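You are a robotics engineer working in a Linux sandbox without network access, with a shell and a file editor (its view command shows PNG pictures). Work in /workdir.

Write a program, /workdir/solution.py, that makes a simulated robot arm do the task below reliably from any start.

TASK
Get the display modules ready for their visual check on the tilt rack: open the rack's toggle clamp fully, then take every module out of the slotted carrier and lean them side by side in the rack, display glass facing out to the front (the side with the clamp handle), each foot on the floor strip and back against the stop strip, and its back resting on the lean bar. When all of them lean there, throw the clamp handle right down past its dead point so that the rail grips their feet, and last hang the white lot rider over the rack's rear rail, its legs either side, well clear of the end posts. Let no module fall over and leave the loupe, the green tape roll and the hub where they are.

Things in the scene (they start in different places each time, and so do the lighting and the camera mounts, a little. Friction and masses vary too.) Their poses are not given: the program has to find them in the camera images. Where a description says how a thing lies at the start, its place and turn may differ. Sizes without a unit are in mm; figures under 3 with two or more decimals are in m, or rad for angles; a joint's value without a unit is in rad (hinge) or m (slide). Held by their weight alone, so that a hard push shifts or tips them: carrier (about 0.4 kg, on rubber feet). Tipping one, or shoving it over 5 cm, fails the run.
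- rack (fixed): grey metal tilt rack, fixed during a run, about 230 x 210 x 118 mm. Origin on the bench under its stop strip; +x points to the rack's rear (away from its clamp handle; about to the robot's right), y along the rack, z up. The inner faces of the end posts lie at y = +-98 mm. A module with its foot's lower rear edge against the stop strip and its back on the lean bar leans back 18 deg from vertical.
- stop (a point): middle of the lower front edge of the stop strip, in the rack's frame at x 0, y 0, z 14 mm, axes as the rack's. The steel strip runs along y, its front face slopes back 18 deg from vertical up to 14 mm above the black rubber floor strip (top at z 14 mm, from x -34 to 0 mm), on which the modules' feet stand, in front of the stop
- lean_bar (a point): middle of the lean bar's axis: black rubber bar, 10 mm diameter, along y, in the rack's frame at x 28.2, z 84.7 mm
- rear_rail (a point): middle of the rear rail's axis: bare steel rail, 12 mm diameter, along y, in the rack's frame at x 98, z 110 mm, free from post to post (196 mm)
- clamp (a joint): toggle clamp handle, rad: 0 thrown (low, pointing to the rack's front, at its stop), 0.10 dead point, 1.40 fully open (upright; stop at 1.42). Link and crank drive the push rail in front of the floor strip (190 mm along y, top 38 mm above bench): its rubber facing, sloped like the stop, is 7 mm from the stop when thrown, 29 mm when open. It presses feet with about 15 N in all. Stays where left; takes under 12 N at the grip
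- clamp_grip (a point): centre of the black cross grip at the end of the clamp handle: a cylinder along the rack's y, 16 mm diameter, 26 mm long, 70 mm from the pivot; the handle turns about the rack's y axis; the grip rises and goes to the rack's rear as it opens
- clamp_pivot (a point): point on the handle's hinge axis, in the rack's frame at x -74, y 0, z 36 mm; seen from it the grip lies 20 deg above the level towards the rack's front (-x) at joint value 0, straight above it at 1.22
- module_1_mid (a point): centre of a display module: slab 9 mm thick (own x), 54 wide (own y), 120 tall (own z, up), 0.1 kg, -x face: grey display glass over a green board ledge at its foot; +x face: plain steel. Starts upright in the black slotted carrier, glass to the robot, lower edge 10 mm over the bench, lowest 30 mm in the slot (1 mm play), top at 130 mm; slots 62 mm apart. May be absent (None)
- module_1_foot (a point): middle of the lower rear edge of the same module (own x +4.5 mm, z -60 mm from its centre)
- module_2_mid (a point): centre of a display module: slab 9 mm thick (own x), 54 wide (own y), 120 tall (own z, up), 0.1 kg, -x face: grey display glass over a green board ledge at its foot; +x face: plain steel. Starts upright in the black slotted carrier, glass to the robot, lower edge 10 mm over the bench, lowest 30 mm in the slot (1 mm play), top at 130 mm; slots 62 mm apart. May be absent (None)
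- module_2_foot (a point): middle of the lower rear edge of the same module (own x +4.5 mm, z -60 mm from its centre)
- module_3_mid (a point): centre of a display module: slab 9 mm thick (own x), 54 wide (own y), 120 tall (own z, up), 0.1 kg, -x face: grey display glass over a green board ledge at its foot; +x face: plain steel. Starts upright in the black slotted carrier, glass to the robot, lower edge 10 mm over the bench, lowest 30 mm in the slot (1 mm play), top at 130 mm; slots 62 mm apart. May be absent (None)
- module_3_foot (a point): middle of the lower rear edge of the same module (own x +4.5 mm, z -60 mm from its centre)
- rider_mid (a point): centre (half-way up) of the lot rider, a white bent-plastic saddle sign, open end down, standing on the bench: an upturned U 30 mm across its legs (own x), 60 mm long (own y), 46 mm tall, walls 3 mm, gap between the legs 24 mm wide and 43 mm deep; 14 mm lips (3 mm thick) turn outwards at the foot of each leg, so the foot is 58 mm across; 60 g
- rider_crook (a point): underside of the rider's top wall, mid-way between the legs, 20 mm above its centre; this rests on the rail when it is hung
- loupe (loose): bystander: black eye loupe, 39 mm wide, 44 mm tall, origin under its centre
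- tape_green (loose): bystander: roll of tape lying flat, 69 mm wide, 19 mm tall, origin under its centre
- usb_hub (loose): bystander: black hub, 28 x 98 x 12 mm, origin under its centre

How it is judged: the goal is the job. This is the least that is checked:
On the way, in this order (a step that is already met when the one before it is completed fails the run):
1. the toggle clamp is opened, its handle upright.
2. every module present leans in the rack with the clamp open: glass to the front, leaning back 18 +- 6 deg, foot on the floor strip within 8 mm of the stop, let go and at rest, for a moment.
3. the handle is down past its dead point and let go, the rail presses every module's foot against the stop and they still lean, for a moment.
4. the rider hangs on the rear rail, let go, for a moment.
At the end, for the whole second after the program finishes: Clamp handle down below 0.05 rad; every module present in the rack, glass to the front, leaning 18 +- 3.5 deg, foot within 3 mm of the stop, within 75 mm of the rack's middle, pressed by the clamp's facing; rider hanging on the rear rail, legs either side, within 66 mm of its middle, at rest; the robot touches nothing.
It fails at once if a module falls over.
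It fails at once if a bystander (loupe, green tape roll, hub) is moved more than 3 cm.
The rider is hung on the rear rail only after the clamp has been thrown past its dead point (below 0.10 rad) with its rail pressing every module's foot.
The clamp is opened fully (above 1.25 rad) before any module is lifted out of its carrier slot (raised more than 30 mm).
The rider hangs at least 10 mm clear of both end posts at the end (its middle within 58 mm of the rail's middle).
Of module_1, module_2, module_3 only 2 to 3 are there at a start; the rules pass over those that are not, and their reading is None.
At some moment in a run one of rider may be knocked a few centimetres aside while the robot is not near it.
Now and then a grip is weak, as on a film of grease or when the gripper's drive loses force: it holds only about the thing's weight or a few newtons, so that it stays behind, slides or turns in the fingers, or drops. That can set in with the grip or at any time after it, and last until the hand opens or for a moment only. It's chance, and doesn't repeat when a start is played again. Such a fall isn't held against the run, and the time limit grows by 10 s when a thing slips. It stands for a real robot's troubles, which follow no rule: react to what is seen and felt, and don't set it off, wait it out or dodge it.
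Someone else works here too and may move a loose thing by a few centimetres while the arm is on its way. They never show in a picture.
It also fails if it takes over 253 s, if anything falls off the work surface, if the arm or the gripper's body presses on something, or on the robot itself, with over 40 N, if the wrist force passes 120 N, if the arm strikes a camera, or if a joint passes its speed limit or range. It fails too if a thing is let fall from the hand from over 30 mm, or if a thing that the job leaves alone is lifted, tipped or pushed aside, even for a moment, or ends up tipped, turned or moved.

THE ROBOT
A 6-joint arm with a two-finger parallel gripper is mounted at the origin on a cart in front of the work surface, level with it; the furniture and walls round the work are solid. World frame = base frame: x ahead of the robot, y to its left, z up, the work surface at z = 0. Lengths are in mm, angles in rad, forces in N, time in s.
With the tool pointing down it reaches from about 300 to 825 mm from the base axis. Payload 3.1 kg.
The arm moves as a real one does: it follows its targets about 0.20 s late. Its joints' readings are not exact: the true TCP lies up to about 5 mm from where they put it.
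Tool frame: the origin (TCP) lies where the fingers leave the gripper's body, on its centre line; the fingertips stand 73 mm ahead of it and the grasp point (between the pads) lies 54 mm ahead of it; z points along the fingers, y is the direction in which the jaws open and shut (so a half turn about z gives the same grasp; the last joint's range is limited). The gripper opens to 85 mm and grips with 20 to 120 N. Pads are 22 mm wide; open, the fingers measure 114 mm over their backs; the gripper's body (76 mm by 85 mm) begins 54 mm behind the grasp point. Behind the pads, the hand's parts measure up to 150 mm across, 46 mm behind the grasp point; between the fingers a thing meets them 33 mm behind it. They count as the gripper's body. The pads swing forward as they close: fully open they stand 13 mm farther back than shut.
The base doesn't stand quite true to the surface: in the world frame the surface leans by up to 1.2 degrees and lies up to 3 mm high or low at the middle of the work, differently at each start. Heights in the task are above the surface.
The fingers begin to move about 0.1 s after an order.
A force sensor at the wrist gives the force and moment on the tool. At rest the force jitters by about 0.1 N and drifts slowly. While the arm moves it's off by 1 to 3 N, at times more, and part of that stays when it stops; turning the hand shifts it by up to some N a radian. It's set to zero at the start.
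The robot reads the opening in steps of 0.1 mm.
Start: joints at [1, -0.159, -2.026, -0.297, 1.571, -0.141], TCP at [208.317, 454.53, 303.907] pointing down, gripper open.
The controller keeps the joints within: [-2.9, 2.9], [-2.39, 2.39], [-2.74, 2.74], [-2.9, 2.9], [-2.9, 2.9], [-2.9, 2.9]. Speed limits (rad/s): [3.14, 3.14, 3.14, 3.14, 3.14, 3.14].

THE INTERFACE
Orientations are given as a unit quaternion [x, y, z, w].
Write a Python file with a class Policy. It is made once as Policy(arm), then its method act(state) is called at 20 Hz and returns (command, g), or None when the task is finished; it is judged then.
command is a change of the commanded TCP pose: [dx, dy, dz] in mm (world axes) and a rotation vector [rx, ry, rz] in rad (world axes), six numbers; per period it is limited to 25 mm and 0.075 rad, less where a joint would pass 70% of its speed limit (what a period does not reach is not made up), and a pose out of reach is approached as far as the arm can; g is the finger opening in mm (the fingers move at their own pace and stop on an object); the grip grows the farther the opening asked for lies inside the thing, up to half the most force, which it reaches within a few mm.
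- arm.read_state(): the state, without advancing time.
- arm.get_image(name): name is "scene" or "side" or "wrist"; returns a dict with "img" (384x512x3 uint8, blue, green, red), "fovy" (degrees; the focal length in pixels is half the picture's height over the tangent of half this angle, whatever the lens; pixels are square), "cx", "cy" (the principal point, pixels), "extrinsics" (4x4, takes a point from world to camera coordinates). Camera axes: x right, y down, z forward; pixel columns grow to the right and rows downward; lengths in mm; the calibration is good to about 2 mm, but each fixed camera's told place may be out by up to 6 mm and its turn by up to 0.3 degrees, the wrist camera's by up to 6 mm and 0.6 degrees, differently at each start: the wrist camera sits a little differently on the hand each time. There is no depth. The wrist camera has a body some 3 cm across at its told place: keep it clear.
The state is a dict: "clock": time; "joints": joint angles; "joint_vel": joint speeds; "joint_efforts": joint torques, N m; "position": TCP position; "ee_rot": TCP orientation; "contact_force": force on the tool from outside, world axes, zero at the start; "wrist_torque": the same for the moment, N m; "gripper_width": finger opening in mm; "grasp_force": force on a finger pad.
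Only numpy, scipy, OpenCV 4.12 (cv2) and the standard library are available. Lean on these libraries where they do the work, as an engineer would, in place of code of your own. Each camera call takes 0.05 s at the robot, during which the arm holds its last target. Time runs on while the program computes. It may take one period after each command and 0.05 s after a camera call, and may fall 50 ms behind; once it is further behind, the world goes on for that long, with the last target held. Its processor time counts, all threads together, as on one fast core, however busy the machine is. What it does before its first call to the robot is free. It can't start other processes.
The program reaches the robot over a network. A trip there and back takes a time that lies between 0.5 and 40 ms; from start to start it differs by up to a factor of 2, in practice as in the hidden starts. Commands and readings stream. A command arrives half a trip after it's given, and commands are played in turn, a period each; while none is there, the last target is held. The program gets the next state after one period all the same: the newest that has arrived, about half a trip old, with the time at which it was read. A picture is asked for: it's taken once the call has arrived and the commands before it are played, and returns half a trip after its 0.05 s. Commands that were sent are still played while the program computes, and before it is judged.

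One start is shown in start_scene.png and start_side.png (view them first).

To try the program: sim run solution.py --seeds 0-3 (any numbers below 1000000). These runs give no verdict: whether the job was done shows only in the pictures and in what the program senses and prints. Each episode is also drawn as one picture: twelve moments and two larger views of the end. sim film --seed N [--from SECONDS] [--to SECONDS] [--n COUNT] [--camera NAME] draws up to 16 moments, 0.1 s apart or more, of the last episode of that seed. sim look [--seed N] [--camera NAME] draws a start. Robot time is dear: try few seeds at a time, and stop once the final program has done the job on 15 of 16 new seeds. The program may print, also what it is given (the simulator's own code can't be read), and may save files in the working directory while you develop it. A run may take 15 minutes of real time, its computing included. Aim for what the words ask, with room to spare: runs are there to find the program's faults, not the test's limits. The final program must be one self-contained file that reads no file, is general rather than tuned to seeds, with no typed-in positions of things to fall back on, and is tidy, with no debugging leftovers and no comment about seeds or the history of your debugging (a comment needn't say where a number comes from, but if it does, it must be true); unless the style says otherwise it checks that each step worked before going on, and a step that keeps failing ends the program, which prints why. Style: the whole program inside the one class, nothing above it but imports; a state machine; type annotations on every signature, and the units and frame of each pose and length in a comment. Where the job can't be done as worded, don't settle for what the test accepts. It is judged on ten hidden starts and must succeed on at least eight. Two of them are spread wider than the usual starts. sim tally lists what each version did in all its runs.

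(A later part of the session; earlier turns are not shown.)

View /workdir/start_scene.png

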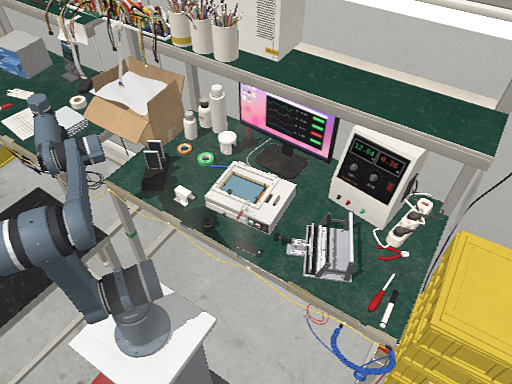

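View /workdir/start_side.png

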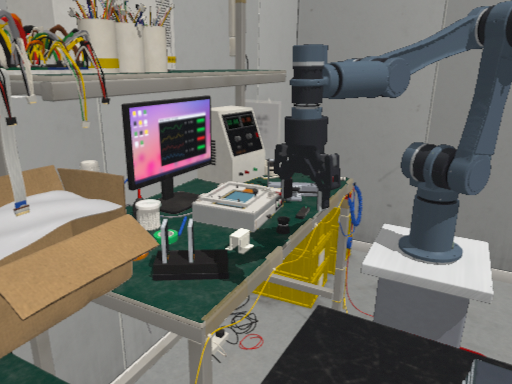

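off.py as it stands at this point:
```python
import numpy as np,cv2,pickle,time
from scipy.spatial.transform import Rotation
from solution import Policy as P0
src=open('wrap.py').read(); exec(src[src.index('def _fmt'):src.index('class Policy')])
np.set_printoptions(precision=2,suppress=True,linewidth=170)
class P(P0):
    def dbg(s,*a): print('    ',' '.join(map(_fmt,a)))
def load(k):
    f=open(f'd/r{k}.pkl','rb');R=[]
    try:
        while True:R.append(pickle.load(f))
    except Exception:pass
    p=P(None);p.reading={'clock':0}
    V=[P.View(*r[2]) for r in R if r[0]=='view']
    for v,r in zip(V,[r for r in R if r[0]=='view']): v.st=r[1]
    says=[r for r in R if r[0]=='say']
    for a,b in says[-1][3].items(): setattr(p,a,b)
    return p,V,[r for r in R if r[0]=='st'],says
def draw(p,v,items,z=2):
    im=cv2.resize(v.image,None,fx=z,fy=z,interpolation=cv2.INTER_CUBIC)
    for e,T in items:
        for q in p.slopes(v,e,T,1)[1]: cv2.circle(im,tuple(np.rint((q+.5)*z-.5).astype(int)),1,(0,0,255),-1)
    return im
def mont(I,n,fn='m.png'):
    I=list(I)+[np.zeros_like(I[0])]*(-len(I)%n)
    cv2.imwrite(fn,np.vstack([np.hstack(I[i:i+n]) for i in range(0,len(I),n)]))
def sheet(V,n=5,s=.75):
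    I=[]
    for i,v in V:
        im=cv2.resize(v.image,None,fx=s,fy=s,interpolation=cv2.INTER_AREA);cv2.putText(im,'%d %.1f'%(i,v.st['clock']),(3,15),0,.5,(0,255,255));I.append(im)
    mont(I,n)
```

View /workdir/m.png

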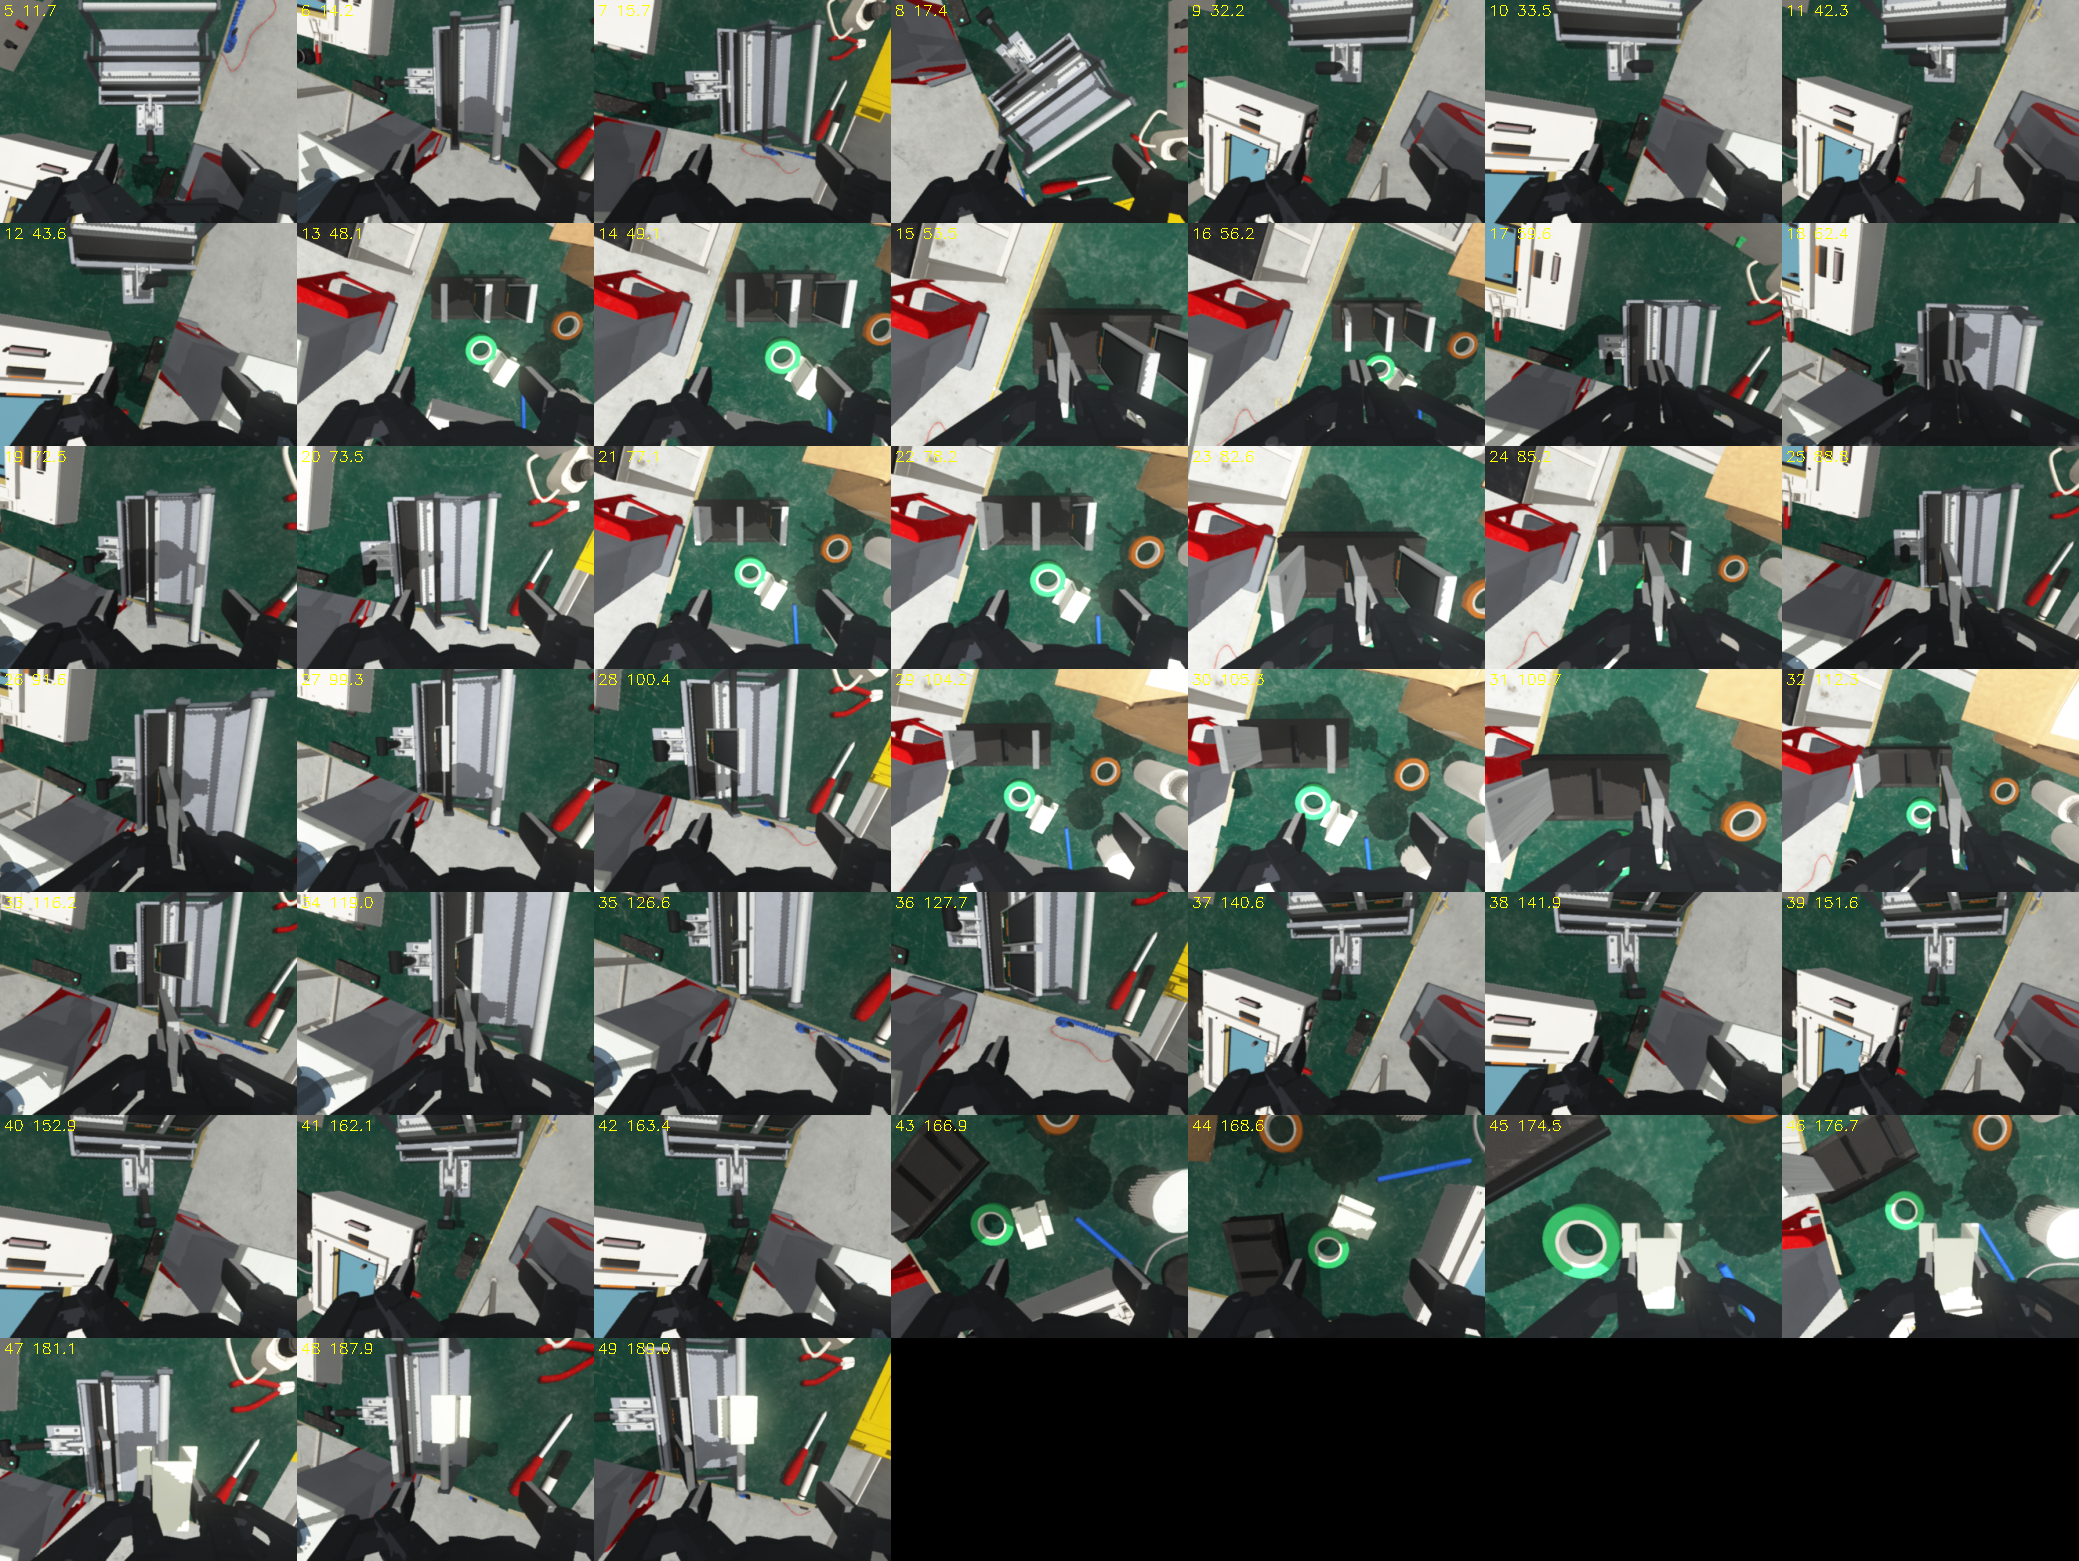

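```bash
cd /workdir; cat >> off.py <<'E'
def tr(p,S,a,b,k=3,F=None):
  for _,st,g,o in S[::k]:
    if a<st['clock']<b:
      Ri=np.linalg.inv(p.bench@(p.rack if F is None else F));m=(Ri@np.r_[st['position'],1])[:3];print('%.2f'%st['clock'],m.round(1),(m-(Ri@g)[:3,3]).round(1),(Ri[:3,:3]@st['contact_force']).round(1),Ri[:3,:3]@st['wrist_torque'],'%.0f %.1f %.1f'%(o,st['gripper_width'],st['grasp_force']))
E
python3 -c "
from off import *
p,V,S,_=load(0)
tr(p,S,52.4,55.5,2,np.eye(4));print();tr(p,S,81.5,85,3,np.eye(4))
mont([cv2.resize(V[i].image[140:384,180:430],None,fx=2.7,fy=2.7,interpolation=cv2.INTER_CUBIC) for i in (23,24,25,26,45,46)],3)
for v in V[:9]:
  g=[s for s in S if s[1]['clock']<=v.st['clock']][-1][2];print(v.st['position']-g[:3,3],Rotation.from_matrix(Rotation.from_quat(v.st['ee_rot']).as_matrix()@g[:3,:3].T).as_rotvec()*57)
J=np.array([s[1]['joint_vel'] for s in S]);i=np.abs(J).max(1).argmax();print(S[i][1]['clock'],J[i])
"
```

View /workdir/m.png

```text
52.48 [417.8 367.9 172.8] [ 0.1 -0.2 -0.2] [ 2.2  2.5 -0.4] [-0.01 -0.04 -0.03] 32 32.0 0.0
52.58 [417.8 367.9 172.8] [ 0.1 -0.2 -0.2] [ 2.2  2.4 -0.4] [ 0.01 -0.04 -0.03] 0 32.0 0.0
52.68 [417.8 367.9 172.8] [ 0.1 -0.2 -0.2] [ 2.   2.4 -0.2] [-0.   -0.04 -0.03] 0 32.0 0.0
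52.78 [417.8 367.9 172.8] [ 0.1 -0.2 -0.2] [ 2.2  2.5 -0.3] [-0.   -0.04 -0.04] 0 23.7 0.0
52.88 [417.8 367.9 172.8] [ 0.1 -0.2 -0.2] [1.6 2.3 1.4] [-0.04 -0.   -0.08] 0 8.7 7.0
52.98 [417.9 368.  173. ] [ 0.2 -0.2 -0. ] [1.9 2.5 1.6] [-0.03  0.   -0.05] 0 7.9 61.3
53.08 [417.9 368.  173. ] [ 0.2 -0.2 -0. ] [2.2 2.6 0.9] [ 0.01 -0.07 -0.04] 0 7.9 61.1
53.18 [417.8 368.  172.8] [ 0.1 -0.2 -0.2] [ 2.4  2.4 -0.1] [-0.05 -0.1  -0.03] 0 8.7 16.7
53.28 [417.8 368.  172.8] [ 0.1 -0.2 -0.2] [ 2.4  2.5 -0.2] [-0.04 -0.08 -0.03] 0 8.7 14.7
53.38 [417.8 368.  172.8] [ 0.1 -0.2 -0.2] [ 2.3  2.4 -0.2] [-0.04 -0.09 -0.04] 0 8.7 14.7
53.48 [417.8 368.  172.8] [ 0.1 -0.2 -0.2] [ 2.3  2.5 -0.1] [-0.03 -0.07 -0.02] 0 8.7 14.7
53.67 [417.8 368.  172.8] [ 0.1 -0.2 -1.1] [ 2.3  2.5 -0.2] [-0.04 -0.09 -0.04] 0 8.7 14.7
53.77 [417.8 368.  172.8] [ 0.1 -0.2 -3.6] [ 2.3  2.5 -0.1] [-0.04 -0.09 -0.04] 0 8.7 14.7
53.87 [417.8 368.  172.8] [ 0.1 -0.2 -7.7] [ 2.3  2.5 -0.1] [-0.03 -0.09 -0.05] 0 8.7 14.7
53.97 [417.5 367.8 172.6] [ -0.2  -0.3 -13. ] [3.2 3.4 1.3] [ 0.08 -0.2  -0.03] 0 8.7 14.8
54.07 [416.5 366.3 172.9] [ -1.2  -1.8 -18.6] [ 5.5  1.7 -2. ] [ 0.12 -0.79 -0.04] 0 8.8 14.0
54.17 [416.3 366.6 177.8] [ -1.4  -1.5 -19.7] [ 2.9  2.4 -1.6] [ 0.07 -0.26 -0.03] 0 8.8 11.3
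54.27 [416.6 367.3 184.4] [ -1.1  -0.9 -18.6] [ 1.9  2.9 -1.5] [-0.01 -0.02 -0.04] 0 8.7 10.5
54.37 [417.  367.7 191.4] [ -0.7  -0.4 -16.3] [ 2.3  2.4 -1.9] [-0.01 -0.05 -0.03] 0 8.6 14.3
54.47 [417.2 368.  197.8] [ -0.5  -0.1 -13.2] [ 2.5  2.5 -1.6] [-0.01 -0.04 -0.04] 0 8.3 14.3
54.57 [417.4 368.3 203.5] [-0.3  0.1 -9.2] [ 1.9  2.2 -0.3] [-0.02 -0.04 -0.04] 0 1.9 0.0
54.67 [417.5 368.5 208.2] [-0.2  0.3 -5.3] [ 1.9  2.5 -0.4] [-0.02 -0.05 -0.04] 0 0.0 0.0
54.77 [417.4 368.5 210.8] [-0.3  0.3 -7.1] [ 2.3  2.5 -0.5] [-0.02 -0.04 -0.04] 0 0.0 0.0
54.87 [417.3 368.4 212.4] [ -0.4   0.3 -14. ] [ 2.3  2.3 -0.8] [-0.02 -0.04 -0.03] 0 0.0 0.0
54.97 [417.2 368.4 215.3] [ -0.6   0.2 -22.7] [ 2.1  2.4 -1.2] [-0.02 -0.04 -0.05] 0 0.0 0.0
55.07 [417.2 368.5 221.5] [ -0.6   0.3 -30.4] [ 1.8  2.7 -0.9] [-0.   -0.04 -0.04] 0 0.0 0.0
55.17 [417.3 368.6 231. ] [ -0.4   0.4 -35.8] [ 1.6  2.5 -1.1] [-0.01 -0.04 -0.02] 0 0.0 0.0
55.27 [417.6 368.5 243. ] [ -0.1   0.3 -38.2] [ 2.6  2.8 -0.3] [-0.01 -0.04 -0.03] 0 0.0 0.0
55.37 [417.7 368.5 256.7] [  0.    0.4 -37.4] [ 2.   2.8 -0.6] [-0.02 -0.04 -0.04] 0 0.0 0.0
55.47 [417.8 368.6 271. ] [  0.1   0.4 -33.3] [ 2.3  2.1 -0.5] [-0.02 -0.04 -0.04] 0 0.0 0.0

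81.59 [474.4 389.1 172.8] [ 0.3 -0.6 -0.2] [ 2.3  2.4 -0.2] [-0.03 -0.05 -0.03] 32 32.0 0.0
81.74 [474.  389.6 172.8] [-0.  -0.1 -0.2] [ 2.1  2.6 -0.1] [-0.01 -0.04 -0.04] 0 32.0 0.0
81.89 [473.9 389.7 172.8] [-0.1 -0.  -0.2] [ 2.2  2.7 -0.3] [-0.01 -0.05 -0.03] 0 16.2 0.0
82.04 [473.9 389.7 172.9] [-0.1  0.1 -0.1] [2.1 2.3 1.4] [-0.07 -0.02 -0.04] 0 8.1 61.5
82.19 [473.9 389.7 172.9] [-0.1  0.1 -0.1] [2.4 2.5 1. ] [-0.03 -0.08 -0.04] 0 8.1 61.4
82.34 [473.9 389.7 172.9] [-0.1  0.1 -0.1] [2.3 2.5 0.9] [-0.01 -0.08 -0.03] 0 8.1 61.4
82.49 [473.9 389.7 172.9] [-0.1  0.1 -0.1] [2.4 2.5 0.8] [-0.02 -0.08 -0.03] 0 8.1 61.4
82.72 [473.9 389.7 172.9] [-0.1  0.1 -1. ] [2.3 2.6 0.9] [-0.05 -0.08 -0.03] 0 8.1 61.4
82.87 [473.9 389.7 172.9] [-0.1  0.1 -5.4] [2.3 2.6 0.8] [-0.03 -0.09 -0.04] 0 8.1 61.4
83.02 [473.8 389.7 172.9] [ -0.2  -0.  -12.8] [3.1 3.  3.6] [ 0.11 -0.29 -0.03] 0 8.1 61.8
83.17 [471.7 388.4 173.3] [ -2.3  -1.3 -21.2] [ 3.3  3.3 -3.4] [ 0.23 -0.49 -0.02] 0 8.1 60.9
83.32 [472.6 389.1 183.6] [ -1.5  -0.6 -19.4] [ 2.8  2.8 -1.9] [-0.01 -0.05 -0.04] 0 8.1 61.0
83.47 [472.6 389.8 193.7] [ -1.4   0.2 -15.8] [ 0.2  1.5 -3. ] [-0.23  0.38 -0.06] 0 8.1 60.9
83.62 [472.6 390.6 202.5] [ -1.4   0.9 -10.2] [ 0.3  1.7 -2.6] [-0.32  0.44 -0.05] 0 8.1 60.8
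83.77 [473.5 391.  210.3] [-0.5  1.3 -5. ] [ 2.4  3.  -1.3] [-0.01 -0.04 -0.03] 0 8.1 61.0
83.92 [473.3 390.5 212.5] [ -0.7   0.8 -13.9] [ 2.   2.7 -1.9] [-0.02 -0.05 -0.03] 0 8.1 61.0
84.07 [473.2 390.4 217.9] [ -0.8   0.7 -26.8] [ 2.4  2.5 -1.7] [-0.02 -0.05 -0.05] 0 8.1 61.0
84.22 [473.3 390.6 231. ] [ -0.7   0.9 -35.7] [ 2.3  3.3 -1.4] [-0.01 -0.05 -0.03] 0 8.1 61.0
84.37 [473.3 390.9 249.9] [ -0.7   1.2 -38.1] [ 1.8  2.2 -2.3] [-0.   -0.05 -0.03] 0 8.1 61.0
84.52 [473.2 391.1 271.2] [ -0.8   1.5 -33.1] [ 2.5  3.  -2.2] [-0.01 -0.03 -0.03] 0 8.1 61.0
84.67 [473.1 391.3 291. ] [ -0.9   1.7 -21.5] [ 2.3  3.1 -1.6] [-0.02 -0.06 -0.04] 0 8.1 61.0
84.82 [473.3 390.9 305.1] [-0.7  1.2 -7.9] [ 2.3  2.6 -1.3] [-0.02 -0.06 -0.04] 0 8.1 61.0
84.97 [473.5 390.3 310.8] [-0.5  0.6 -2.2] [ 2.4  2.6 -1.7] [-0.01 -0.05 -0.03] 0 8.1 61.0
[ 4.02 -0.02  7.35] [ 0.95 -0.38 -0.23]
[2.35 4.23 7.12] [-0.36 -0.93  0.05]
[4.58 1.44 7.96] [-0.43 -1.13 -0.34]
[3.58 1.63 7.31] [-0.36 -0.97 -0.07]
[4.9  0.38 8.66] [-1.   -0.12 -0.14]
[5.04 1.48 8.11] [-0.97 -0.09 -0.39]
[ 2.24 -2.34  7.39] [ 0.11 -0.84 -0.93]
[5.95 2.84 7.69] [ 0.17 -1.13  0.2 ]
[ 1.52 -1.95  7.73] [ 0.78 -0.69 -0.66]
27.15 [-0.09  0.01  0.11  0.   -0.02 -2.59]
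```

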